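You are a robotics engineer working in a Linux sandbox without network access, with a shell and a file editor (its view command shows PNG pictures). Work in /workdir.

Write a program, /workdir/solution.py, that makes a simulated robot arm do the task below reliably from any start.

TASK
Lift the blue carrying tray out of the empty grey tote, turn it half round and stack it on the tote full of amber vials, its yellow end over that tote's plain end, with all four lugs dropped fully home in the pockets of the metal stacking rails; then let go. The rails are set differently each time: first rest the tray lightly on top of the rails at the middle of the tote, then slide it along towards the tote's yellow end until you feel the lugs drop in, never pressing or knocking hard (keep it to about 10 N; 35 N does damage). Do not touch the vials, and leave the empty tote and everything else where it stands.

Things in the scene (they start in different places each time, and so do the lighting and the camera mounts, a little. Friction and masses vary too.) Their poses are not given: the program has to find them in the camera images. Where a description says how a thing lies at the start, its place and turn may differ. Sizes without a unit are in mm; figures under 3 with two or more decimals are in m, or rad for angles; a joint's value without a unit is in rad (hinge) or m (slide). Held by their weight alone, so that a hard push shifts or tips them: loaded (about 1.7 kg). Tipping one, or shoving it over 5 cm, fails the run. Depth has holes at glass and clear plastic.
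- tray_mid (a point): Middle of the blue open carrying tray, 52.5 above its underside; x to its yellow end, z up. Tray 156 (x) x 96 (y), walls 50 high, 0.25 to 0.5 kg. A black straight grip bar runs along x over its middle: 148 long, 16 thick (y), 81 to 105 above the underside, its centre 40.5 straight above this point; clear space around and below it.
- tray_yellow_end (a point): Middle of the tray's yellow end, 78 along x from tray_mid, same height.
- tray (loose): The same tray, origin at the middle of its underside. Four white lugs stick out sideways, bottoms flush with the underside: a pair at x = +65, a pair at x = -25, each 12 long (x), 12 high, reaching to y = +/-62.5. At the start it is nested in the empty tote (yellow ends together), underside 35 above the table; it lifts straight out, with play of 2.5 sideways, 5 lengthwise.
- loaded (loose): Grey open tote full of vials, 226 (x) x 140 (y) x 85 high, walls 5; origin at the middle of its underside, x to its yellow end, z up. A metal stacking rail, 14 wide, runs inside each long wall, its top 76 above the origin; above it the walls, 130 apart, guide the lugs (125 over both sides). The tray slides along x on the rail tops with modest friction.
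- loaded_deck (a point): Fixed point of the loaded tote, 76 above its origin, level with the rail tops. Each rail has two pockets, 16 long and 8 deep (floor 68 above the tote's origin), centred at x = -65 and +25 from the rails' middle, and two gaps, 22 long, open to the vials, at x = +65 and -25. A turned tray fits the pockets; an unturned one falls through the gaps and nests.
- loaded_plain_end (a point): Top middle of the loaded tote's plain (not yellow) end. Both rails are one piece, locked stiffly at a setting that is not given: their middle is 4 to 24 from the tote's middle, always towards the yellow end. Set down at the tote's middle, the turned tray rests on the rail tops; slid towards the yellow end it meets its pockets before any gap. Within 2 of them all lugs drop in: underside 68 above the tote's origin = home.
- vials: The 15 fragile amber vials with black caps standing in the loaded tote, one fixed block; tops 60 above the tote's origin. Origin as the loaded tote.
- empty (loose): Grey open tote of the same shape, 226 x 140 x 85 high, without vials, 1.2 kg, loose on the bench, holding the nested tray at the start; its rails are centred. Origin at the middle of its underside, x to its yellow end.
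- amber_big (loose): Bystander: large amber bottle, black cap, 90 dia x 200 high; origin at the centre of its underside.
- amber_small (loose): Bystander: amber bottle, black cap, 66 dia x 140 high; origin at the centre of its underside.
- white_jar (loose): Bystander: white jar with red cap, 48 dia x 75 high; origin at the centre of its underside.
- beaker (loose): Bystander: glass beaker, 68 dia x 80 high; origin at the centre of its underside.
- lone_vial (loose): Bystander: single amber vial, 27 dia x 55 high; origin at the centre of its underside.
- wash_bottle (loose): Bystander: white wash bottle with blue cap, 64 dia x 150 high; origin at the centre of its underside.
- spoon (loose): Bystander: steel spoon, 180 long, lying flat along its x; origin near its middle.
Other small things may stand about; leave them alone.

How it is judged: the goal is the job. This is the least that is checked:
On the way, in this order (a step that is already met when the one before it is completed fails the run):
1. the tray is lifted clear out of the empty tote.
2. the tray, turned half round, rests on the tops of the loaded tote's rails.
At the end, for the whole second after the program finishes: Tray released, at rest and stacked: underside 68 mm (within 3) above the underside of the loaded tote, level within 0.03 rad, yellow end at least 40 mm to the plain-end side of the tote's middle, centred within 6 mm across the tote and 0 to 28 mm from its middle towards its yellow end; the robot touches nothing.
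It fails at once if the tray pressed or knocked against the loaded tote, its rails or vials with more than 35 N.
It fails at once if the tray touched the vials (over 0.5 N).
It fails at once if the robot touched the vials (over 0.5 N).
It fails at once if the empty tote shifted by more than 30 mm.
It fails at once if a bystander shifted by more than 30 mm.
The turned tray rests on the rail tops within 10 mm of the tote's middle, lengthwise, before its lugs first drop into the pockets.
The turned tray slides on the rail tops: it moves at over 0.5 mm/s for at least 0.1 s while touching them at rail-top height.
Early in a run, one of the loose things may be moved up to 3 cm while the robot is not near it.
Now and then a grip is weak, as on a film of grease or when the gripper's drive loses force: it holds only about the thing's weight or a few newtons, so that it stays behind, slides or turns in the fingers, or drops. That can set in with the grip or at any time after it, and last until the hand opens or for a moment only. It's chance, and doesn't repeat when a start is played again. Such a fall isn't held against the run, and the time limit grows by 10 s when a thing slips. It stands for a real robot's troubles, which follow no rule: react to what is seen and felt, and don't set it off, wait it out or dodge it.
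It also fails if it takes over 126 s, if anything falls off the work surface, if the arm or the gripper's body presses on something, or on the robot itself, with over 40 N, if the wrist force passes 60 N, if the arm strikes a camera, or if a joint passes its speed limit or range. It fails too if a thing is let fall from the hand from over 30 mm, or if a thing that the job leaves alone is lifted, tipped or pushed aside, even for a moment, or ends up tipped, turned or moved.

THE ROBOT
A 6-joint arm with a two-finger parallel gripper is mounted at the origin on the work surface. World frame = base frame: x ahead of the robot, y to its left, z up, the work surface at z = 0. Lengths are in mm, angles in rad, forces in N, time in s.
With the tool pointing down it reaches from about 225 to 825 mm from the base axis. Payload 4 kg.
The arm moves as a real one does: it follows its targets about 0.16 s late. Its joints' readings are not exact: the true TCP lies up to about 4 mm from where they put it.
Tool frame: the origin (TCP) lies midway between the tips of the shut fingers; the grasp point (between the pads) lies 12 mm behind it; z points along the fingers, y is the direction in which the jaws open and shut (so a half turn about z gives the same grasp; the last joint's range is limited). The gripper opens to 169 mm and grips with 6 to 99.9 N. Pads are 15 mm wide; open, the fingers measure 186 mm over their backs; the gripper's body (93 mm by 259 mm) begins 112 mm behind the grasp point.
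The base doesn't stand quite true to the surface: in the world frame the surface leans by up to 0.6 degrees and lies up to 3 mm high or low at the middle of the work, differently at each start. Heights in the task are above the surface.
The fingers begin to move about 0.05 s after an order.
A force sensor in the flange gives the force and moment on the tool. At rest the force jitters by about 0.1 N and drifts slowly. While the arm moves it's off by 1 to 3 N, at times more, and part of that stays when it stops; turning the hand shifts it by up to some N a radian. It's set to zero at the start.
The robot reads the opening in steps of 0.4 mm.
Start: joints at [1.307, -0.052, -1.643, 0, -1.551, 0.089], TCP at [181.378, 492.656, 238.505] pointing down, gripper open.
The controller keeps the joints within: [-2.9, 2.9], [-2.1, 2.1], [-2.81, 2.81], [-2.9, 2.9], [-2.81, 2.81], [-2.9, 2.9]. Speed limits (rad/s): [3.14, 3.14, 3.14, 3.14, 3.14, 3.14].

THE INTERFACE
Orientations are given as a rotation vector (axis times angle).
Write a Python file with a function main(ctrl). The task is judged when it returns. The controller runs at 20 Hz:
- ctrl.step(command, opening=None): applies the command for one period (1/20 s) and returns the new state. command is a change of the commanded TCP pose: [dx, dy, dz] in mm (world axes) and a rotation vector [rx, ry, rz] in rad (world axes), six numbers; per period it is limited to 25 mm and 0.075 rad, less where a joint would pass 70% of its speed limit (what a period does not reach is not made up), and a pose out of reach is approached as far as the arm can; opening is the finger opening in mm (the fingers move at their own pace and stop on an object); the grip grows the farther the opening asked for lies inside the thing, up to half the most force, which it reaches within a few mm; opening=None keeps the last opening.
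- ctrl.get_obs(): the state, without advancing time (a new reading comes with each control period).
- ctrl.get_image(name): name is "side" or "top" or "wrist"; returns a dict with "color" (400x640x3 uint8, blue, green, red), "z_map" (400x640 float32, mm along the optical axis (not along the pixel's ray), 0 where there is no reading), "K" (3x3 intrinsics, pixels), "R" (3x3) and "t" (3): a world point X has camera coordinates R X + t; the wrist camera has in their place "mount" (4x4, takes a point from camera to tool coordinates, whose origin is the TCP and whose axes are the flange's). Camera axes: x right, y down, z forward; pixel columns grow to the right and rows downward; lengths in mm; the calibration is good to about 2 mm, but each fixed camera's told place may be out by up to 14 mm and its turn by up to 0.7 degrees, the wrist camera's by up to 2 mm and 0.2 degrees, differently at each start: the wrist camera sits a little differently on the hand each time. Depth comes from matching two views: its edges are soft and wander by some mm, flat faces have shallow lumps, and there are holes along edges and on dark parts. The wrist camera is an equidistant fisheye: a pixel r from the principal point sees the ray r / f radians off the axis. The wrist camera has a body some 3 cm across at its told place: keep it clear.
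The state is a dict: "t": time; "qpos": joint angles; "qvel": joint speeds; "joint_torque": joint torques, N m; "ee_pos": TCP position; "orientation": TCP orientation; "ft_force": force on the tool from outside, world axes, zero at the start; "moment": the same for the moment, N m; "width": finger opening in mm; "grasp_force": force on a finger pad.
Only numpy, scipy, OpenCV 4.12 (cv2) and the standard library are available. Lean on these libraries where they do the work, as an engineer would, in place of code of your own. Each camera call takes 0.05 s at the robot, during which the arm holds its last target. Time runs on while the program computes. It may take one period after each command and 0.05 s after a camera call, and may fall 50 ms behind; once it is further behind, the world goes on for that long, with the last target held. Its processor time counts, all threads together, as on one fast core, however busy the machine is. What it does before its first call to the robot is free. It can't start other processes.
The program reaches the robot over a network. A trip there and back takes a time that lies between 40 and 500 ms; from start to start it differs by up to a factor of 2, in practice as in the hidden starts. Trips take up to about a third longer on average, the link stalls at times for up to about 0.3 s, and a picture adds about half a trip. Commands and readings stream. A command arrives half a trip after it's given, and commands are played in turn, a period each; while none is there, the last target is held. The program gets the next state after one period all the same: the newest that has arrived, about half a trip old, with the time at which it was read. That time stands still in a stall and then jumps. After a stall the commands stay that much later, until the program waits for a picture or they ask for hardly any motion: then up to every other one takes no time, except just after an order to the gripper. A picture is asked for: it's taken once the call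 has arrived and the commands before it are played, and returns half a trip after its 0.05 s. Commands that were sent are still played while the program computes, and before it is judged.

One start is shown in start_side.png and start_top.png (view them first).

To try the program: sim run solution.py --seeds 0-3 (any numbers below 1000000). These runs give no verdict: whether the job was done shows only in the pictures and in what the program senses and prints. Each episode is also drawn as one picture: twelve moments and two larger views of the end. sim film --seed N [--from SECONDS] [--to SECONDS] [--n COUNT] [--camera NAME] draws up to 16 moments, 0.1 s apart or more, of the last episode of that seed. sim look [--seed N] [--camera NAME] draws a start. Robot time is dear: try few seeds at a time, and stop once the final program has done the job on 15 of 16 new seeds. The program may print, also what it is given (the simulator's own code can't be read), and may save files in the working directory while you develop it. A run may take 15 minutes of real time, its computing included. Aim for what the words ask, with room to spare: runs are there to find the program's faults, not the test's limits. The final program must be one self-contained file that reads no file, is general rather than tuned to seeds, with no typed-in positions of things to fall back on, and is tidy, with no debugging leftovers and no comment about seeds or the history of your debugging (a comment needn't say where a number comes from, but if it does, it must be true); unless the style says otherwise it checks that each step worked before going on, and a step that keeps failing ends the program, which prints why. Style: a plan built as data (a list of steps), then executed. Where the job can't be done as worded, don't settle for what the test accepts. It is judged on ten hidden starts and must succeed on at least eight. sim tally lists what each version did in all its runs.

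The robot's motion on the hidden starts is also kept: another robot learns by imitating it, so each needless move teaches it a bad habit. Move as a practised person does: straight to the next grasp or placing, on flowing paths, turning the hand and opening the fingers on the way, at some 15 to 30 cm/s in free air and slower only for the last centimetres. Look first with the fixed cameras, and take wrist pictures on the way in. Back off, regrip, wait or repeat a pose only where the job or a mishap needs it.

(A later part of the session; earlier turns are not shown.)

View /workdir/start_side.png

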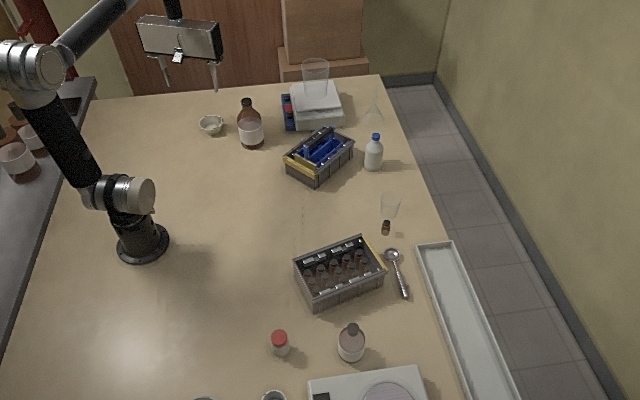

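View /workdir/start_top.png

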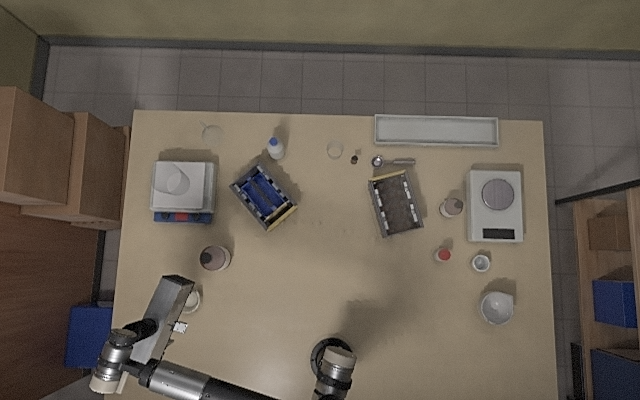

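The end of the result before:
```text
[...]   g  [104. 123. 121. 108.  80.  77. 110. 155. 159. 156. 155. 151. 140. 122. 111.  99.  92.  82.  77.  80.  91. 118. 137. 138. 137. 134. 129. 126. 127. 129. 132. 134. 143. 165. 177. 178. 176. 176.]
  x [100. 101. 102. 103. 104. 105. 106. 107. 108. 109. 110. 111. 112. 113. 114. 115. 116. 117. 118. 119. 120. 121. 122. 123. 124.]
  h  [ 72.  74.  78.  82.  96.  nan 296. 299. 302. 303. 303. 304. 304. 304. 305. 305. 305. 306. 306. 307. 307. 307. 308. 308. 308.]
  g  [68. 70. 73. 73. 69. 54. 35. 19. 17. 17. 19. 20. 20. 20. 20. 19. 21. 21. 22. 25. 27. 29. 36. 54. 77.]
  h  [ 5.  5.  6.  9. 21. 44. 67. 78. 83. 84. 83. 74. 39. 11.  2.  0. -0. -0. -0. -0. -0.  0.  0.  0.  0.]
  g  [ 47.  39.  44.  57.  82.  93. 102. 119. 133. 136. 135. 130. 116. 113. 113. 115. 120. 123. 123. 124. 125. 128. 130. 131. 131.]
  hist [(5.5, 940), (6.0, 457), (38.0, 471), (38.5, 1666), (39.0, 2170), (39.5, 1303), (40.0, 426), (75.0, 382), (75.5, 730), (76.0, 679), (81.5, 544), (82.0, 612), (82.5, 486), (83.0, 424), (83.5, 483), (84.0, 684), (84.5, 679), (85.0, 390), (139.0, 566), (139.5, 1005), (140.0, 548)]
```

```bash
cd /workdir; cat > part_vision.py <<'E'
"""Lift the blue tray out of the empty tote and stack it, turned, on the loaded tote.

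The top camera finds the totes. The wrist camera then measures the tray and the loaded
tote in one picture, so that errors of the arm and of the camera mount cancel. Setting
down and sliding are guided by the force sensor. Lengths are in mm, poses are 4x4.
"""
from collections import namedtuple

import cv2
import numpy as np
from scipy.spatial.transform import Rotation

# Geometry of the things, each in its own frame.
RIM_Z, RAIL_Z, HOME_Z = 85.0, 76.0, 68.0
TRAY_HALF = np.array([78.0, 62.5])          # outline over the lugs
TRAY_FLOOR_Z, TRAY_RIM_Z, BAR_TOP_Z, BAR_WIDTH = 4.0, 50.0, 105.0, 16.0


class StepFailed(Exception):
    """A step did not work; the plan says where to pick up again."""


# ---------------------------------------------------------------- poses

def pose(xyz=(0, 0, 0), rotvec=(0, 0, 0)):
    T = np.eye(4)
    T[:3, :3], T[:3, 3] = Rotation.from_rotvec(np.array(rotvec, float)).as_matrix(), xyz
    return T


def apply(T, points):
    return points @ T[:3, :3].T + T[:3, 3]


def yaw_of(T):
    return np.arctan2(T[1, 0], T[0, 0])


def tilt_of(T):
    return np.arccos(min(1.0, abs(T[2, 2])))


def rotvec_of(T):
    return Rotation.from_matrix(T[:3, :3]).as_rotvec()


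def wrap(angle):
    return (angle + np.pi) % (2 * np.pi) - np.pi


inv = np.linalg.inv
HALF_TURN = pose(rotvec=(0, 0, np.pi))
DOWN = pose(rotvec=(np.pi, 0, 0))


# ---------------------------------------------------------------- vision

def patch(xs, ys, z):
    """Sample points on a level face."""
    return np.array([(x, y, z) for x in xs for y in ys], float)


def edge(start, end, outward):
    """Sample points on an outline, each with its outward direction."""
    points = np.linspace(start, end, int(np.linalg.norm(np.subtract(end, start)) / 3))
    return np.hstack([points, np.tile([*outward, 0.0], (len(points), 1))])


Model = namedtuple("Model", "faces edges")
TOTE = Model(
    faces=np.vstack([patch(range(-105, 106, 3), (-67, 67), RIM_Z - 0.3),
                     patch(range(-105, 106, 3), (-73, 73), 82.0)]),
    edges=np.vstack([edge((-105, 77, 82), (105, 77, 82), (0, 1)),
                     edge((-105, -77, 82), (105, -77, 82), (0, -1)),
                     edge((119, -62, 84), (119, 62, 84), (1, 0)),
                     edge((-113, -62, 85), (-113, 62, 85), (-1, 0))]))
TRAY = Model(
    faces=np.vstack([patch(range(-64, 65, 8), (-34, -27, -20, 20, 27, 34), TRAY_FLOOR_Z),
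                     patch(range(-70, 71, 3), (-3, 3), BAR_TOP_Z)]),
    edges=np.vstack([edge((-72, 48, 50), (72, 48, 50), (0, 1)),
                     edge((-72, -48, 50), (72, -48, 50), (0, -1)),
                     edge((78, -44, 50), (78, 44, 50), (1, 0)),
                     edge((-78, -44, 50), (-78, 44, 50), (-1, 0)),
                     edge((-70, 8, 105), (70, 8, 105), (0, 1)),
                     edge((-70, -8, 105), (70, -8, 105), (0, -1))]))


class View:
    """One picture with its camera pose; the wrist camera is a fisheye."""

    def __init__(self, image, tcp=None):
        self.fisheye = "mount" in image
        if self.fisheye:
            self.camera = tcp @ image["mount"]
        else:
            self.camera = np.eye(4)
            self.camera[:3, :3] = image["R"].T
            self.camera[:3, 3] = -image["R"].T @ image["t"]
        self.focal, self.centre = image["K"][0, 0], image["K"][:2, 2]
        self.depth = np.where(image["z_map"] > 0, image["z_map"], np.nan).astype(np.float32)
        self.color = image["color"]
        stride = 2 if self.fisheye else 1
        rows, cols = np.nonzero(image["z_map"][::stride, ::stride] > 0)
        rows, cols = rows * stride, cols * stride
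        ray = (np.column_stack([cols, rows]) - self.centre) / self.focal
        if self.fisheye:
            angle = np.hypot(*ray.T)[:, None] + 1e-9
            ray *= np.tan(angle) / angle
        z = self.depth[rows, cols, None]
        self.points = apply(self.camera, np.hstack([ray * z, z]))
        blue, green, red = self.color[rows, cols].astype(np.float32).T
        self.is_blue = (blue > 1.35 * red + 6) & (blue > 1.15 * green)

    def sample(self, picture, points):
        """Values of `picture` where world points appear, and the points' depths."""
        c = apply(inv(self.camera), points)
        off_axis = np.hypot(c[..., 0], c[..., 1]) + 1e-9
        scale = np.arctan2(off_axis, c[..., 2]) / off_axis if self.fisheye else 1 / c[..., 2]
        pixels = (c[..., :2] * scale[..., None] * self.focal + self.centre).astype(np.float32)
        values = cv2.remap(picture, pixels.reshape(len(pixels), -1, 2), None, cv2.INTER_LINEAR)
        return values.reshape(c.shape[:-1] + picture.shape[2:]), c[..., 2]

    def yellowness(self, points):
        blue, green, red = self.sample(self.color, points)[0].astype(float).T
        return np.mean(((green + red) / 2 - blue) / ((blue + green + red) / 3 + 10))


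def fit_plane(points, tolerances, start=None):
    """Coefficients of z = a x + b y + c, trimming outliers in rounds."""
    A = np.column_stack([points[:, :2], np.ones(len(points))])
    plane = np.array([0, 0, np.median(points[:, 2])]) if start is None else start
    for tolerance in tolerances:
        near = abs(A @ plane - points[:, 2]) < tolerance
        plane = np.linalg.lstsq(A[near], points[near, 2], rcond=None)[0]
    return plane


def bench_heights(view):
    """The view's points with z as height above the bench, and the bench's plane."""
    x, y, z = view.points.T
    bench = view.points[(x > 100) & (x < 780) & (abs(y) < 520) & (abs(z) < 35)]
    if len(bench) < 500:
        raise StepFailed("the bench is not in view")
    plane = fit_plane(bench[::5], (15, 8, 4, 3))
    return np.column_stack([x, y, z - plane @ [x, y, np.ones_like(x)]]), plane


def match_totes(points, centre, half_size, yaws, count):
    """Best matches of a tote's rim in the height map, as (score, x, y, yaw)."""
    cell = 4.0
    corner = np.subtract(centre, half_size)
    shape = (2 * np.array(half_size) / cell).astype(int)
    index = np.rint((points[:, :2] - corner) / cell).astype(int)
    inside = np.all((index >= 0) & (index < shape), axis=1)
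    height = np.full(shape, -99.0)
    np.maximum.at(height, tuple(index[inside].T), points[inside, 2])
    rim_level = ((height > 62) & (height < 98)).astype(np.float32)
    rim_level -= (height > -50) & (height < 40)
    gx, gy = np.mgrid[-40:41, -40:41] * cell
    scores = []
    for yaw in yaws:
        along, across = gx * np.cos(yaw) + gy * np.sin(yaw), gy * np.cos(yaw) - gx * np.sin(yaw)
        outside = np.maximum(abs(along) - 116, abs(across) - 77)
        rim, ring = (outside < 0) & (outside > -12), (outside > 2) & (outside < 14)
        kernel = (rim / rim.sum() - ring / ring.sum()).astype(np.float32)
        scores.append(cv2.filter2D(rim_level, -1, kernel, borderType=cv2.BORDER_CONSTANT))
    scores, found = np.array(scores), []
    for _ in range(count):
        k, i, j = np.unravel_index(scores.argmax(), scores.shape)
        found.append((scores[k, i, j], *(corner + cell * np.array([i, j])), yaws[k]))
        scores[:, max(0, i - 30):i + 30, max(0, j - 30):j + 30] = -np.inf
    return found


def edge_offsets(view, T, edges, reach):
    """How far outward of each model edge point the depth steps down (nan: not seen)."""
    offsets = np.linspace(-reach, reach, 33)
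    line = edges[:, None, :3] + offsets[:, None] * edges[:, None, 3:]
    seen, expected = view.sample(view.depth, apply(T, line))
    gap = seen - expected
    on_top = abs(gap) < 4
    last_on = len(offsets) - 1 - on_top[:, ::-1].argmax(axis=1)
    beyond = np.arange(len(offsets)) >= last_on[:, None]
    drop = np.where(beyond & np.isfinite(gap), gap, 0).max(axis=1, keepdims=True)
    high, low = beyond & (gap < 0.3 * drop), beyond & (gap > 0.7 * drop)
    inner, outer = offsets[::-1][high[:, ::-1].argmax(axis=1)], offsets[low.argmax(axis=1)]
    clean = on_top.any(axis=1) & (drop[:, 0] > 12) & (outer > inner) & (outer - inner < 6)
    clean &= ~(beyond & (gap < -6)).any(axis=1)
    return np.where(clean, (inner + outer) / 2, np.nan)


def face_offsets(view, T, faces):
    """How far above each model face point the seen surface lies."""
    seen, expected = view.sample(view.depth, apply(T, faces))
    eye = apply(inv(T), view.camera[:3, 3])
    return (seen / expected - 1) * (faces[:, 2] - eye[2])


def fit_model(view, model, T):
    """Refine a pose on the depth picture; also returns the share of the model that fits."""
    points = np.vstack([model.faces, model.edges[:, :3]])
    normals = np.vstack([np.tile([0, 0, 1.0], (len(model.faces), 1)), model.edges[:, 3:]])
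    jacobian = np.hstack([normals, np.cross(points, normals)])
    noise = np.r_[np.full(len(model.faces), 0.7), np.ones(len(model.edges))]
    damping = np.diag([0.05] * 3 + [200.0] * 3)
    for reach in (12, 12, 9, 7, 6, 5, 5, 5):
        error = np.r_[face_offsets(view, T, model.faces),
                      edge_offsets(view, T, model.edges, reach)]
        error = np.nan_to_num(error, nan=1e3)
        weight = np.maximum(0, 1 - (error / (noise * (1.5 * reach - 4))) ** 2) ** 2 / noise ** 2
        change = np.linalg.solve(jacobian.T * weight @ jacobian + damping,
                                 jacobian.T @ (weight * error))
        T = T @ pose(change[:3], change[3:])
    fits = abs(error) < 2.5 * noise
    ends = len(model.faces) + np.flatnonzero(model.edges[:, 3])
    share = min(fits[:len(model.faces)].mean(), fits[len(model.faces):].mean())
    return T, share if fits[ends].sum() >= 10 else 0.0


def yellow_end_first(view, T, x, ys, z):
    """Turn a pose, if need be, so that its x axis points to the yellower end."""
    return max((T, T @ HALF_TURN), key=lambda U: view.yellowness(apply(U, patch([x], ys, z))))


def survey_totes(view):
    """Rough poses of both totes from a fixed camera, the one with the tray in it first."""
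    points, plane = bench_heights(view)
    totes = []
    for score, x, y, yaw in match_totes(points, (500, 0), (400, 600),
                                        np.radians(np.arange(0, 180, 6)), 2):
        if score < 0.8:
            raise StepFailed("two totes are not to be seen")
        _, x, y, yaw = match_totes(points, (x, y), (170, 170),
                                   yaw + np.radians(np.arange(-4, 5)), 1)[0]
        T = pose((x, y, plane @ (x, y, 1)), (0, 0, yaw))
        T = yellow_end_first(view, T, 112, range(-55, 56, 5), RIM_Z)
        inside = np.all(abs(apply(inv(T), view.points[view.is_blue])[:, :2]) < TRAY_HALF, axis=1)
        T[2, 3] = 0
        totes.append((inside.sum(), T))
    totes.sort(key=lambda tote: -tote[0])
    if totes[0][0] < 100:
        raise StepFailed("neither tote holds the blue tray")
    return totes[0][1], totes[1][1], points


def measure_tote(view, guess):
    """Exact pose of the tote near `guess` from a wrist picture."""
    points, plane = bench_heights(view)
    yaws = yaw_of(guess) + np.radians(np.arange(-15, 16, 3))
    _, x, y, yaw = match_totes(points, guess[:2, 3], (200, 200), yaws, 1)[0]
    T = pose((x, y, plane @ (x, y, 1)), (plane[1], -plane[0], 0)) @ pose(rotvec=(0, 0, yaw))
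    T, share = fit_model(view, TOTE, T)
    if share < 0.35:
        raise StepFailed("the loaded tote is not seen clearly")
    return T, share


def blue_blob(view):
    """Points of the largest tray-sized blue thing on the bench."""
    blue = view.points[view.is_blue]
    cells = np.rint((blue[:, :2] + (0, 700)) / 8).astype(int)
    keep = np.all((cells >= 0) & (cells < (115, 175)), axis=1) & (blue[:, 2] > -25)
    blue, cells = blue[keep], cells[keep]
    grid = np.zeros((115, 175), np.uint8)
    grid[tuple(cells.T)] = 1
    _, labels, stats, _ = cv2.connectedComponentsWithStats(
        cv2.morphologyEx(grid, cv2.MORPH_CLOSE, np.ones((5, 5), np.uint8)))
    areas = stats[1:, cv2.CC_STAT_AREA]
    if not np.any(areas > 100):
        raise StepFailed("the tray is not to be seen")
    return blue[labels[tuple(cells.T)] == 1 + areas.argmax()]


def outline_pose(points):
    """Level pose at the middle of the points' outline, x along its longer side."""
    (x, y), (a, b), degrees = cv2.minAreaRect(points[:, :2].astype(np.float32))
    return pose((x, y, 0), (0, 0, np.radians(degrees + (0 if a > b else 90))))


def measure_tray(view):
    """Exact pose of the tray from a wrist picture, wherever it lies or hangs."""
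    blue = blue_blob(view)
    triples = blue[np.random.default_rng(0).integers(len(blue), size=(200, 3))]
    normals = np.cross(triples[:, 1] - triples[:, 0], triples[:, 2] - triples[:, 0])
    normals /= np.linalg.norm(normals, axis=1, keepdims=True) + 1e-9
    levels = np.sum(normals * triples[:, 0], axis=1)
    support = np.sum(abs(blue[::3] @ normals.T - levels) < 1.5, axis=0)
    best = np.argmax(support * (abs(normals[:, 2]) > 0.7))
    floor = fit_plane(blue, (2, 1.5), np.r_[-normals[best, :2], levels[best]] / normals[best, 2])
    lean = Rotation.align_vectors([[-floor[0], -floor[1], 1]], [[0, 0, 1]])[0]
    base = pose((0, 0, floor[2]), lean.as_rotvec()) @ pose((0, 0, -TRAY_FLOOR_Z))
    local = apply(inv(base), blue)
    body = local[(local[:, 2] > 0) & (local[:, 2] < TRAY_RIM_Z + 2)]
    if len(body) < 100:
        raise StepFailed("the tray does not stand upright")
    T, share = fit_model(view, TRAY, base @ outline_pose(body))
    if share < 0.35:
        raise StepFailed("the tray is not seen clearly")
    return yellow_end_first(view, T, 76.5, (-40, -34, -28, -22, 22, 28, 34, 40), TRAY_RIM_Z), share
E
cat > t1.py <<'E'
from part_vision import *
import glob,pickle,time
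np.set_printoptions(precision=2,suppress=True,linewidth=200)
def s(T): return np.r_[T[:3,3],np.degrees(Rotation.from_matrix(T[:3,:3]).as_euler('xyz'))]
for f in sorted(glob.glob('data/s_*')):
    t=time.process_time();v=View(pickle.load(open(f,'rb'))['top']);e,l,_=survey_totes(v);print(s(e),s(l),s(outline_pose(blue_blob(v))),time.process_time()-t)
for f in sorted(glob.glob('data/p_*')):
  d=pickle.load(open(f,'rb'));print(f)
  e,l,_=survey_totes(View(d['top']))
  for tag,im,a,b,c in d['pics']:
    t=time.process_time();v=View(im,pose(b['ee_pos'],b['orientation']))
    T,sh=measure_tote(v,l if tag[0]=='L' else e);print(tag,s(T),round(sh,2),round(time.process_time()-t,3),end=' ')
    if tag[0]=='E':
        t=time.process_time();U,sh=measure_tray(v);print(s(inv(T)@U),round(sh,2),round(time.process_time()-t,3),end='')
    print()
E
python t1.py
```

```text
[530. 114.   0.   0.   0. 114.] [ 510. -282.    0.    0.    0.    4.] [536.14 102.72   0.     0.     0.   116.26] 0.56786542
[ 590. -182.    0.    0.    0.  128.] [594. 154.   0.   0.   0. -14.] [ 602.42 -198.7     0.      0.      0.    128.24] 0.508801463
[426. 322.   0.   0.   0.  75.] [ 562. -250.    0.    0.    0.   14.] [420.29 315.09   0.     0.     0.    74.16] 0.5121094779999997
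[ 498.  -70.    0.    0.    0. -144.] [474. 286.   0.   0.   0. -18.] [499.11 -69.85   0.     0.     0.    37.75] 0.47446154100000015
[ 438.  318.    0.    0.    0. -148.] [ 562. -234.    0.    0.    0.   -8.] [446.36 328.74   0.     0.     0.    30.76] 0.4622830109999998
[ 618. -218.    0.    0.    0.   74.] [454. 298.   0.   0.   0. -14.] [ 616.79 -234.68    0.      0.      0.     73.89] 0.49399929099999973
data/p_428_320.pkl
L260 [ 592.62 -275.68    3.08    0.01    0.27   15.61] 0.9 0.059 
L200 [ 593.6  -276.03    1.6     0.09    0.26   15.56] 0.87 0.057 
L160 [ 593.67 -276.47    2.18    0.02    0.14   15.62] 0.85 0.057 
E240 [432.5  299.93   3.88   0.54  -0.01  74.05] 0.65 0.058 [ 2.02 -0.33 35.02 -0.52  0.07  0.18] 0.69 0.017
E190 [433.35 299.56   2.88   0.46   0.1   73.97] 0.62 0.056 [ 2.22  0.22 34.81 -0.49 -0.11  0.13] 0.65 0.022
E160 [433.74 299.69   2.8    0.54   0.05  74.19] 0.6 0.063 
Traceback (most recent call last):
  File "/workdir/t1.py", line 14, in <module>
    t=time.process_time();U,sh=measure_tray(v);print(s(inv(T)@U),round(sh,2),round(time.process_time()-t,3),end='')
                               ~~~~~~~~~~~~^^^
  File "/workdir/part_vision.py", line 298, in measure_tray
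    raise StepFailed("the tray is not seen clearly")
part_vision.StepFailed: the tray is not seen clearly
```

```bash
cd /workdir; cat > t2.py <<'E'
from part_vision import *
import part_vision as pv
import glob,pickle,time
np.set_printoptions(precision=2,suppress=True,linewidth=200)
def s(T): return np.r_[T[:3,3],np.degrees(Rotation.from_matrix(T[:3,:3]).as_euler('xyz'))]
fm=pv.fit_model
def dbg(v,m,T):
    U,sh=fm(v,m,T)
    if m is TRAY: print('   init',s(inv(U)@T),sh)
    return U,max(sh,.5)
pv.fit_model=dbg
for f in sorted(glob.glob('data/p_*')):
  d=pickle.load(open(f,'rb'));print(f)
  e,l,_=survey_totes(View(d['top']))
  for tag,im,a,b,c in d['pics']:
    v=View(im,pose(b['ee_pos'],b['orientation']))
    T,sh=measure_tote(v,l if tag[0]=='L' else e);print(tag,s(T),round(sh,2))
    if tag[0]=='E':
        U,sh=measure_tray(v);print('   ',s(inv(T)@U),round(sh,2))
        fo=face_offsets(v,U,TRAY.faces);print('   floor',np.nanmedian(fo[:102].reshape(-1,6),0),'bar',np.nanmedian(fo[102:].reshape(-1,2),0))
        eo=edge_offsets(v,U,TRAY.edges,5);k=np.cumsum([0,48,48,29,29,46,46]);print('   ',[(round(float(np.nanmean(eo[k[i]:k[i+1]])),2),int(np.isfinite(eo[k[i]:k[i+1]]).sum())) for i in range(6)])
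E
python t2.py 2>/dev/null
```

```text
data/p_428_320.pkl
L260 [ 592.62 -275.68    3.08    0.01    0.27   15.61] 0.9
L200 [ 593.6  -276.03    1.6     0.09    0.26   15.56] 0.87
L160 [ 593.67 -276.47    2.18    0.02    0.14   15.62] 0.85
E240 [432.5  299.93   3.88   0.54  -0.01  74.05] 0.65
   init [-11.97   0.32   0.1    0.21   0.12   3.04] 0.6869918699186992
    [ 2.02 -0.33 35.02 -0.52  0.07  0.18] 0.69
   floor [-0.15  0.1   1.48  0.37  0.1   0.1 ] bar [-0.17 -0.12]
    [(-0.48, 23), (-0.3, 22), (0.28, 29), (2.95, 17), (0.73, 46), (0.56, 46)]
E190 [433.35 299.56   2.88   0.46   0.1   73.97] 0.62
   init [-21.7    0.19   0.25   0.36   0.02  -0.37] 0.6504065040650406
    [ 2.22  0.22 34.81 -0.49 -0.11  0.13] 0.65
   floor [-0.19  0.12 17.56 -0.02  0.46  0.05] bar [ 0.06 -0.2 ]
    [(-0.19, 24), (0.41, 15), (0.19, 29), (3.28, 17), (0.37, 46), (0.23, 46)]
E160 [433.74 299.69   2.8    0.54   0.05  74.19] 0.6
   init [-4.72  1.32  0.05  0.28  0.05 -0.81] 0.0
    [ -13.      0.74   34.86    0.32    0.03 -179.99] 0.5
   floor [ 0.31 -0.07  0.39 73.29  0.01 -0.34] bar [0.1  0.19]
    [(0.17, 9), (-0.64, 18), (nan, 0), (0.0, 1), (0.17, 36), (0.62, 36)]
data/p_496_-68.pkl
L260 [458.48 283.     6.45   0.41   0.33 -16.98] 0.66
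L200 [461.57 265.33   5.25   0.45   0.26 -16.48] 0.66
L160 [462.49 264.8    5.65   0.41  -0.   -16.34] 0.59
E240 [ 487.83  -68.39    3.89   -0.33    0.41 -142.86] 0.71
   init [ 1.52 -0.38  0.1   0.09 -0.08 -0.87] 0.6951219512195121
    [ 2.85  1.1  34.96  0.01 -0.04  0.54] 0.7
   floor [ 0.28  0.22  0.02 -0.09 -0.03 -0.1 ] bar [0.01 0.25]
    [(0.17, 24), (-0.4, 27), (0.5, 22), (2.59, 15), (-0.27, 46), (-0.06, 46)]
E190 [ 487.99  -69.16    3.19   -0.32    0.36 -143.15] 0.71
   init [-0.85  1.88  0.04  0.12  0.08  3.9 ] 0.6991869918699187
    [-0.19  0.67 34.95 -0.03  0.04  0.58] 0.7
   floor [-0.04 -0.13 -0.03 -0.35 -0.23  0.07] bar [0.19 0.21]
    [(0.04, 26), (0.09, 27), (3.7, 10), (0.02, 29), (-0.07, 46), (0.05, 46)]
E160 [ 487.95  -69.07    3.94   -0.35    0.35 -143.37] 0.63
   init [-4.2   0.28  0.04  0.03 -0.13  0.21] 0.6585365853658537
    [-0.3   0.81 34.89 -0.   -0.07  0.98] 0.66
   floor [ 0.09 -0.08 -0.26 -0.23 -0.06  0.31] bar [0.01 0.04]
    [(0.1, 19), (0.28, 26), (3.83, 14), (-0.01, 29), (-0.01, 45), (-0.06, 44)]
data/p_588_-184.pkl
L260 [588.72 161.04   3.64   0.29   0.1  -14.24] 0.77
L200 [589.39 161.14   2.39   0.48  -0.01 -14.53] 0.73
L160 [589.85 161.17   2.36   0.44  -0.07 -14.52] 0.63
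E240 [ 577.2  -181.55    1.12   -0.2    -0.15  128.32] 0.66
   init [-0.12  0.58  0.3  -0.79  0.03 -0.03] 0.7235772357723578
    [ 0.36  0.14 35.11  0.46 -0.15  0.03] 0.72
   floor [ 0.42  0.32  0.67  0.27  0.28 -0.29] bar [-0.19 -0.28]
    [(0.13, 18), (-0.71, 29), (1.9, 19), (0.6, 26), (0.45, 46), (0.95, 46)]
E190 [ 578.48 -181.65   -0.6    -0.3    -0.25  128.12] 0.66
   init [-0.04 -0.07  0.21 -0.24 -0.13  0.21] 0.6869918699186992
    [-0.02  0.14 34.8   0.04  0.05 -0.11] 0.69
   floor [ 0.12  0.26  0.14  2.05  0.23 -0.09] bar [-0.27 -0.12]
    [(-0.1, 15), (-0.14, 27), (2.75, 17), (0.36, 29), (0.1, 45), (0.17, 46)]
E160 [ 577.83 -181.34    0.8    -0.25   -0.29  128.37] 0.63
   init [-0.43  2.02  0.23  0.01 -0.08 -0.01] 0.7032520325203252
    [-0.12 -0.46 34.78 -0.19  0.03 -0.24] 0.7
   floor [ 0.19  0.34  0.19  3.64  0.18 -0.19] bar [-0.09 -0.18]
    [(0.4, 15), (-0.19, 24), (2.11, 22), (0.87, 29), (0.09, 44), (0.28, 44)]
```

```bash
cd /workdir; python - <<'E'
s=open('part_vision.py').read()
def rep(a,b):
    global s
    assert s.count(a)==1,a
    s=s.replace(a,b)
def between(a,b,new):
    global s
    i=s.index(a);j=s.index(b,i) if b else len(s);s=s[:i]+new+s[j:]
between('def edge(start','class View','''def edge(start, end, outward, wall):
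    """Sample points on an outline, with its outward direction and the wall height below."""
    points = np.linspace(start, end, int(np.linalg.norm(np.subtract(end, start)) / 3))
    return np.hstack([points, np.tile([*outward, 0.0, wall], (len(points), 1))])


Band = namedtuple("Band", "low high half_x half_y width")   # rectangular outline at a height
Model = namedtuple("Model", "bands faces edges")
TOTE = Model(   # a flange runs round the rim, except at the plain end
    bands=[Band(62, 98, 116, 77, 12)],
    faces=np.vstack([patch(range(-105, 106, 3), (-67, 67), RIM_Z - 0.3),
                     patch(range(-105, 106, 3), (-73, 73), 82.0)]),
    edges=np.vstack([edge((-105, 77, 82), (105, 77, 82), (0, 1), 4),
                     edge((-105, -77, 82), (105, -77, 82), (0, -1), 4),
                     edge((119, -62, 84), (119, 62, 84), (1, 0), 4),
                     edge((-113, -62, 85), (-113, 62, 85), (-1, 0), 85)]))
TRAY = Model(
    bands=[Band(44, 58, 79, 49, 5), Band(97, 112, 75, 9, 9)],
    faces=np.vstack([patch(range(-64, 65, 8), (-34, -27, -20, 20, 27, 34), TRAY_FLOOR_Z),
                     patch(range(-70, 71, 3), (-3, 3), BAR_TOP_Z)]),
    edges=np.vstack([edge((-72, 48, 50), (72, 48, 50), (0, 1), 50),
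                     edge((-72, -48, 50), (72, -48, 50), (0, -1), 50),
                     edge((78, -44, 50), (78, 44, 50), (1, 0), 50),
                     edge((-78, -44, 50), (-78, 44, 50), (-1, 0), 50),
                     edge((-70, 8, 105), (70, 8, 105), (0, 1), 24),
                     edge((-70, -8, 105), (70, -8, 105), (0, -1), 24)]))


''')
between('def match_totes','def face_offsets','''def match(points, model, centre, half_size, yaws, count=1, cell=4.0):
    """Best matches of the model's bands in the height map, as (score, x, y, yaw)."""
    corner = np.subtract(centre, half_size)
    shape = (2 * np.array(half_size) / cell).astype(int)
    index = np.rint((points[:, :2] - corner) / cell).astype(int)
    inside = np.all((index >= 0) & (index < shape), axis=1)
    height = np.full(shape, -999.0)
    np.maximum.at(height, tuple(index[inside].T), points[inside, 2])
    scores = np.zeros((len(yaws), *shape), np.float32)
    for band in model.bands:
        level = ((height > band.low) & (height < band.high)).astype(np.float32)
        level -= (height > -999) & (height < band.low - 15)
        n = int(np.hypot(band.half_x + 14, band.half_y + 14) / cell)
        gx, gy = np.mgrid[-n:n + 1, -n:n + 1] * cell
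        for score, cos, sin in zip(scores, np.cos(yaws), np.sin(yaws)):
            outside = np.maximum(abs(gx * cos + gy * sin) - band.half_x,
                                 abs(gy * cos - gx * sin) - band.half_y)
            on, ring = (outside < 0) & (outside > -band.width), (outside > 2) & (outside < 14)
            kernel = (on / on.sum() - ring / ring.sum()).astype(np.float32)
            score += cv2.filter2D(level, -1, kernel, borderType=cv2.BORDER_CONSTANT)
    found = []
    for _ in range(count):
        k, i, j = np.unravel_index(scores.argmax(), scores.shape)
        found.append((scores[k, i, j], *(corner + cell * np.array([i, j])), yaws[k]))
        scores[:, max(0, i - 30):i + 30, max(0, j - 30):j + 30] = -np.inf
    return found


def edge_offsets(view, T, edges, reach):
    """How far outward of each model edge point the depth steps down (nan: not seen)."""
    points, outward, wall = edges[:, :3], edges[:, 3:6], edges[:, 6]
    offsets = np.linspace(-reach, reach, 33)
    line = points[:, None] + offsets[:, None] * outward[:, None]
    seen, expected = view.sample(view.depth, apply(T, line))
    gap = seen - expected
    on_top = abs(gap) < 4
    last_on = len(offsets) - 1 - on_top[:, ::-1].argmax(axis=1)
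    beyond = np.arange(len(offsets)) >= last_on[:, None]
    drop = np.where(beyond & np.isfinite(gap), gap, 0).max(axis=1, keepdims=True)
    high, low = beyond & (gap < 0.3 * drop), beyond & (gap > 0.7 * drop)
    inner, outer = offsets[::-1][high[:, ::-1].argmax(axis=1)], offsets[low.argmax(axis=1)]
    sight = points - apply(inv(T), view.camera[:3, 3])
    slant = np.sum(sight * outward, axis=1) / -sight[:, 2]   # negative: the wall's face shows
    clean = on_top.any(axis=1) & (drop[:, 0] > 12) & (outer > inner) & (outer - inner < 6)
    clean &= ~(beyond & (gap < -6)).any(axis=1) & (slant < 0.5)
    on_wall = np.minimum(slant, 0) * np.minimum(drop[:, 0] / 2, wall)
    return np.where(clean, (inner + outer) / 2 + on_wall, np.nan)


''')
rep("model.edges[:, 3:]])","model.edges[:, 3:6]])")
rep('''match_totes(points, (500, 0), (400, 600),
                                        np.radians(np.arange(0, 180, 6)), 2):''','''match(points, TOTE, (500, 0), (400, 600), ALL_YAWS, count=2):''')
rep('''match_totes(points, (x, y), (170, 170),
                                   yaw + np.radians(np.arange(-4, 5)), 1)[0]''','''match(points, TOTE, (x, y), (170, 170), yaw + np.radians(range(-4, 5)))[0]''')
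rep("match_totes(points, guess[:2, 3], (200, 200), yaws, 1)","match(points, TOTE, guess[:2, 3], (200, 200), yaws)")
rep("DOWN = pose(","ALL_YAWS = np.radians(range(0, 180, 6))\nDOWN = pose(")
between("    local = apply(inv(base), blue)","    if share <","""    middle = outline_pose(apply(inv(base), blue))[:2, 3]
    _, x, y, yaw = match(apply(inv(base), view.points), TRAY, middle, (140, 140), ALL_YAWS,
                         cell=3.0)[0]
    T, share = fit_model(view, TRAY, base @ pose((x, y, 0), (0, 0, yaw)))
""")
open('part_vision.py','w').write(s)
E
python t2.py 2>/dev/null; python t1.py | head -14
```

```text
data/p_428_320.pkl
L260 [ 592.62 -275.68    3.08    0.01    0.27   15.61] 0.9
L200 [ 593.18 -276.18    1.61    0.09    0.26   15.58] 0.74
L160 [ 593.46 -276.5     2.19    0.03    0.14   15.66] 0.72
E240 [432.48 300.06   3.91   0.56   0.02  73.98] 0.62
   init [ 0.23 -0.39  0.08  0.02  0.03 -2.12] 0.7601626016260162
    [-0.95 -0.44 35.   -0.35  0.15  0.14] 0.76
   floor [-0.02 -0.01  1.4   0.37  0.24 -0.19] bar [-0.15 -0.04]
    [(-0.31, 25), (-0.62, 21), (0.58, 28), (0.72, 22), (0.08, 46), (0.13, 46)]
E190 [433.35 299.56   2.88   0.46   0.1   73.97] 0.62
   init [-1.69  0.46  0.17 -0.   -0.1  -1.98] 0.6504065040650406
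    [-0.35  0.35 34.88 -0.12  0.    0.01] 0.65
   floor [ 0.24 -0.09 25.66 -0.    0.23  0.49] bar [-0.05 -0.19]
    [(-0.03, 26), (0.15, 14), (0.0, 28), (nan, 0), (-0.3, 46), (-0.36, 46)]
E160 [433.74 299.69   2.8    0.54   0.05  74.19] 0.6
   init [ 0.02 -0.66  0.12  0.21  0.08 -2.21] 0.6056910569105691
    [-0.14  0.33 34.77 -0.25 -0.05  0.02] 0.61
   floor [ 0.04 -0.03 66.82  0.05 -0.05  0.01] bar [0.01 0.11]
    [(-0.18, 24), (0.0, 15), (-0.02, 29), (nan, 0), (-0.25, 41), (-0.29, 40)]
data/p_496_-68.pkl
L260 [458.83 282.82   6.43   0.45   0.37 -16.71] 0.58
L200 [461.77 265.11   5.25   0.45   0.21 -16.29] 0.59
L160 [462.49 264.8    5.65   0.41  -0.   -16.34] 0.59
E240 [ 488.08  -68.18    3.84   -0.32    0.47 -142.96] 0.62
   init [ 2.59 -0.2   0.11  0.09 -0.07 -1.69] 0.7317073170731707
    [ 3.04  1.12 35.01 -0.01 -0.09  0.65] 0.73
   floor [ 0.29  0.21  0.01 -0.14 -0.   -0.05] bar [0.05 0.15]
    [(0.17, 24), (-0.39, 27), (0.57, 22), (0.88, 15), (-0.26, 46), (-0.05, 46)]
E190 [ 487.99  -69.13    3.18   -0.33    0.36 -143.2 ] 0.65
   init [ 0.74 -0.22 -0.02  0.19  0.02 -1.39] 0.6991869918699187
    [ 1.83  0.82 35.01  0.05 -0.04  0.59] 0.7
   floor [-0.15 -0.02  0.07  0.05 -0.03 -0.05] bar [0.04 0.09]
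    [(-0.07, 28), (0.21, 28), (nan, 0), (-0.02, 29), (-0.05, 46), (-0.01, 45)]
E160 [ 487.95  -69.07    3.94   -0.35    0.35 -143.37] 0.63
   init [-0.65  0.38 -0.01 -0.02 -0.05 -1.62] 0.6544715447154471
    [ 1.85  0.77 34.95 -0.05  0.02  0.99] 0.65
   floor [ 0.12 -0.28  0.13 -0.32 -0.06  0.19] bar [0.05 0.04]
    [(0.12, 19), (0.18, 27), (nan, 0), (-0.0, 29), (-0.07, 44), (-0.04, 43)]
data/p_588_-184.pkl
L260 [588.72 161.03   3.63   0.29   0.1  -14.23] 0.67
L200 [589.   161.22   2.38   0.48  -0.03 -14.53] 0.63
L160 [589.85 161.17   2.36   0.44  -0.07 -14.52] 0.63
E240 [ 577.39 -181.82    1.12   -0.21   -0.17  128.33] 0.64
   init [-0.82 -0.61  0.37 -0.55 -0.04 -2.39] 0.7357723577235772
    [ 1.97 -0.1  35.05  0.23 -0.07  0.06] 0.74
   floor [ 0.33  0.67  0.47  0.14 -0.08 -0.17] bar [-0.27 -0.12]
    [(0.18, 18), (-0.59, 28), (0.81, 21), (0.4, 26), (0.21, 44), (0.58, 45)]
E190 [ 578.39 -181.58   -0.6    -0.3    -0.26  128.15] 0.64
   init [ 0.71  0.68  0.23 -0.13 -0.16 -2.2 ] 0.6829268292682927
    [ 1.14  0.31 34.78 -0.07  0.09  0.05] 0.68
   floor [0.1  0.27 0.13 1.85 0.22 0.15] bar [-0.25 -0.04]
    [(-0.43, 16), (-0.05, 32), (nan, 0), (-0.05, 29), (-0.25, 45), (-0.33, 46)]
E160 [ 577.83 -181.34    0.8    -0.25   -0.29  128.37] 0.63
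   init [-1.28  0.2   0.22 -0.02 -0.05 -2.24] 0.6219512195121951
    [ 0.91 -0.05 34.79 -0.16 -0.   -0.13] 0.62
   floor [-0.12  0.48  0.35  1.97  0.15  0.14] bar [-0.18 -0.22]
    [(0.04, 13), (0.05, 23), (nan, 0), (-0.0, 29), (-0.32, 44), (-0.38, 44)]
[530. 114.   0.   0.   0. 114.] [ 510. -282.    0.    0.    0.    4.] [536.14 102.72   0.     0.     0.   116.26] 0.5527787160000001
[ 590. -182.    0.    0.    0.  128.] [594. 150.   0.   0.   0. -14.] [ 602.42 -198.7     0.      0.      0.    128.24] 0.49489283400000006
[426. 322.   0.   0.   0.  75.] [ 562. -250.    0.    0.    0.   14.] [420.29 315.09   0.     0.     0.    74.16] 0.5167072479999999
[ 498.  -70.    0.    0.    0. -144.] [474. 286.   0.   0.   0. -18.] [499.11 -69.85   0.     0.     0.    37.75] 0.48777463600000015
[ 438.  318.    0.    0.    0. -148.] [ 562. -234.    0.    0.    0.   -8.] [446.36 328.74   0.     0.     0.    30.76] 0.4896696679999999
[ 618. -218.    0.    0.    0.   74.] [454. 298.   0.   0.   0. -14.] [ 616.79 -234.68    0.      0.      0.     73.89] 0.49633786199999985
data/p_428_320.pkl
L260 [ 592.62 -275.68    3.08    0.01    0.27   15.61] 0.9 0.056 
L200 [ 593.18 -276.18    1.61    0.09    0.26   15.58] 0.74 0.058 
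L160 [ 593.46 -276.5     2.19    0.03    0.14   15.66] 0.72 0.062 
E240 [432.48 300.06   3.91   0.56   0.02  73.98] 0.62 0.057 [-0.95 -0.44 35.   -0.35  0.15  0.14] 0.76 0.153
E190 [433.35 299.56   2.88   0.46   0.1   73.97] 0.62 0.056 [-0.35  0.35 34.88 -0.12  0.    0.01] 0.65 0.147
E160 [433.74 299.69   2.8    0.54   0.05  74.19] 0.6 0.062 [-0.14  0.33 34.77 -0.25 -0.05  0.02] 0.61 0.155
data/p_496_-68.pkl
```

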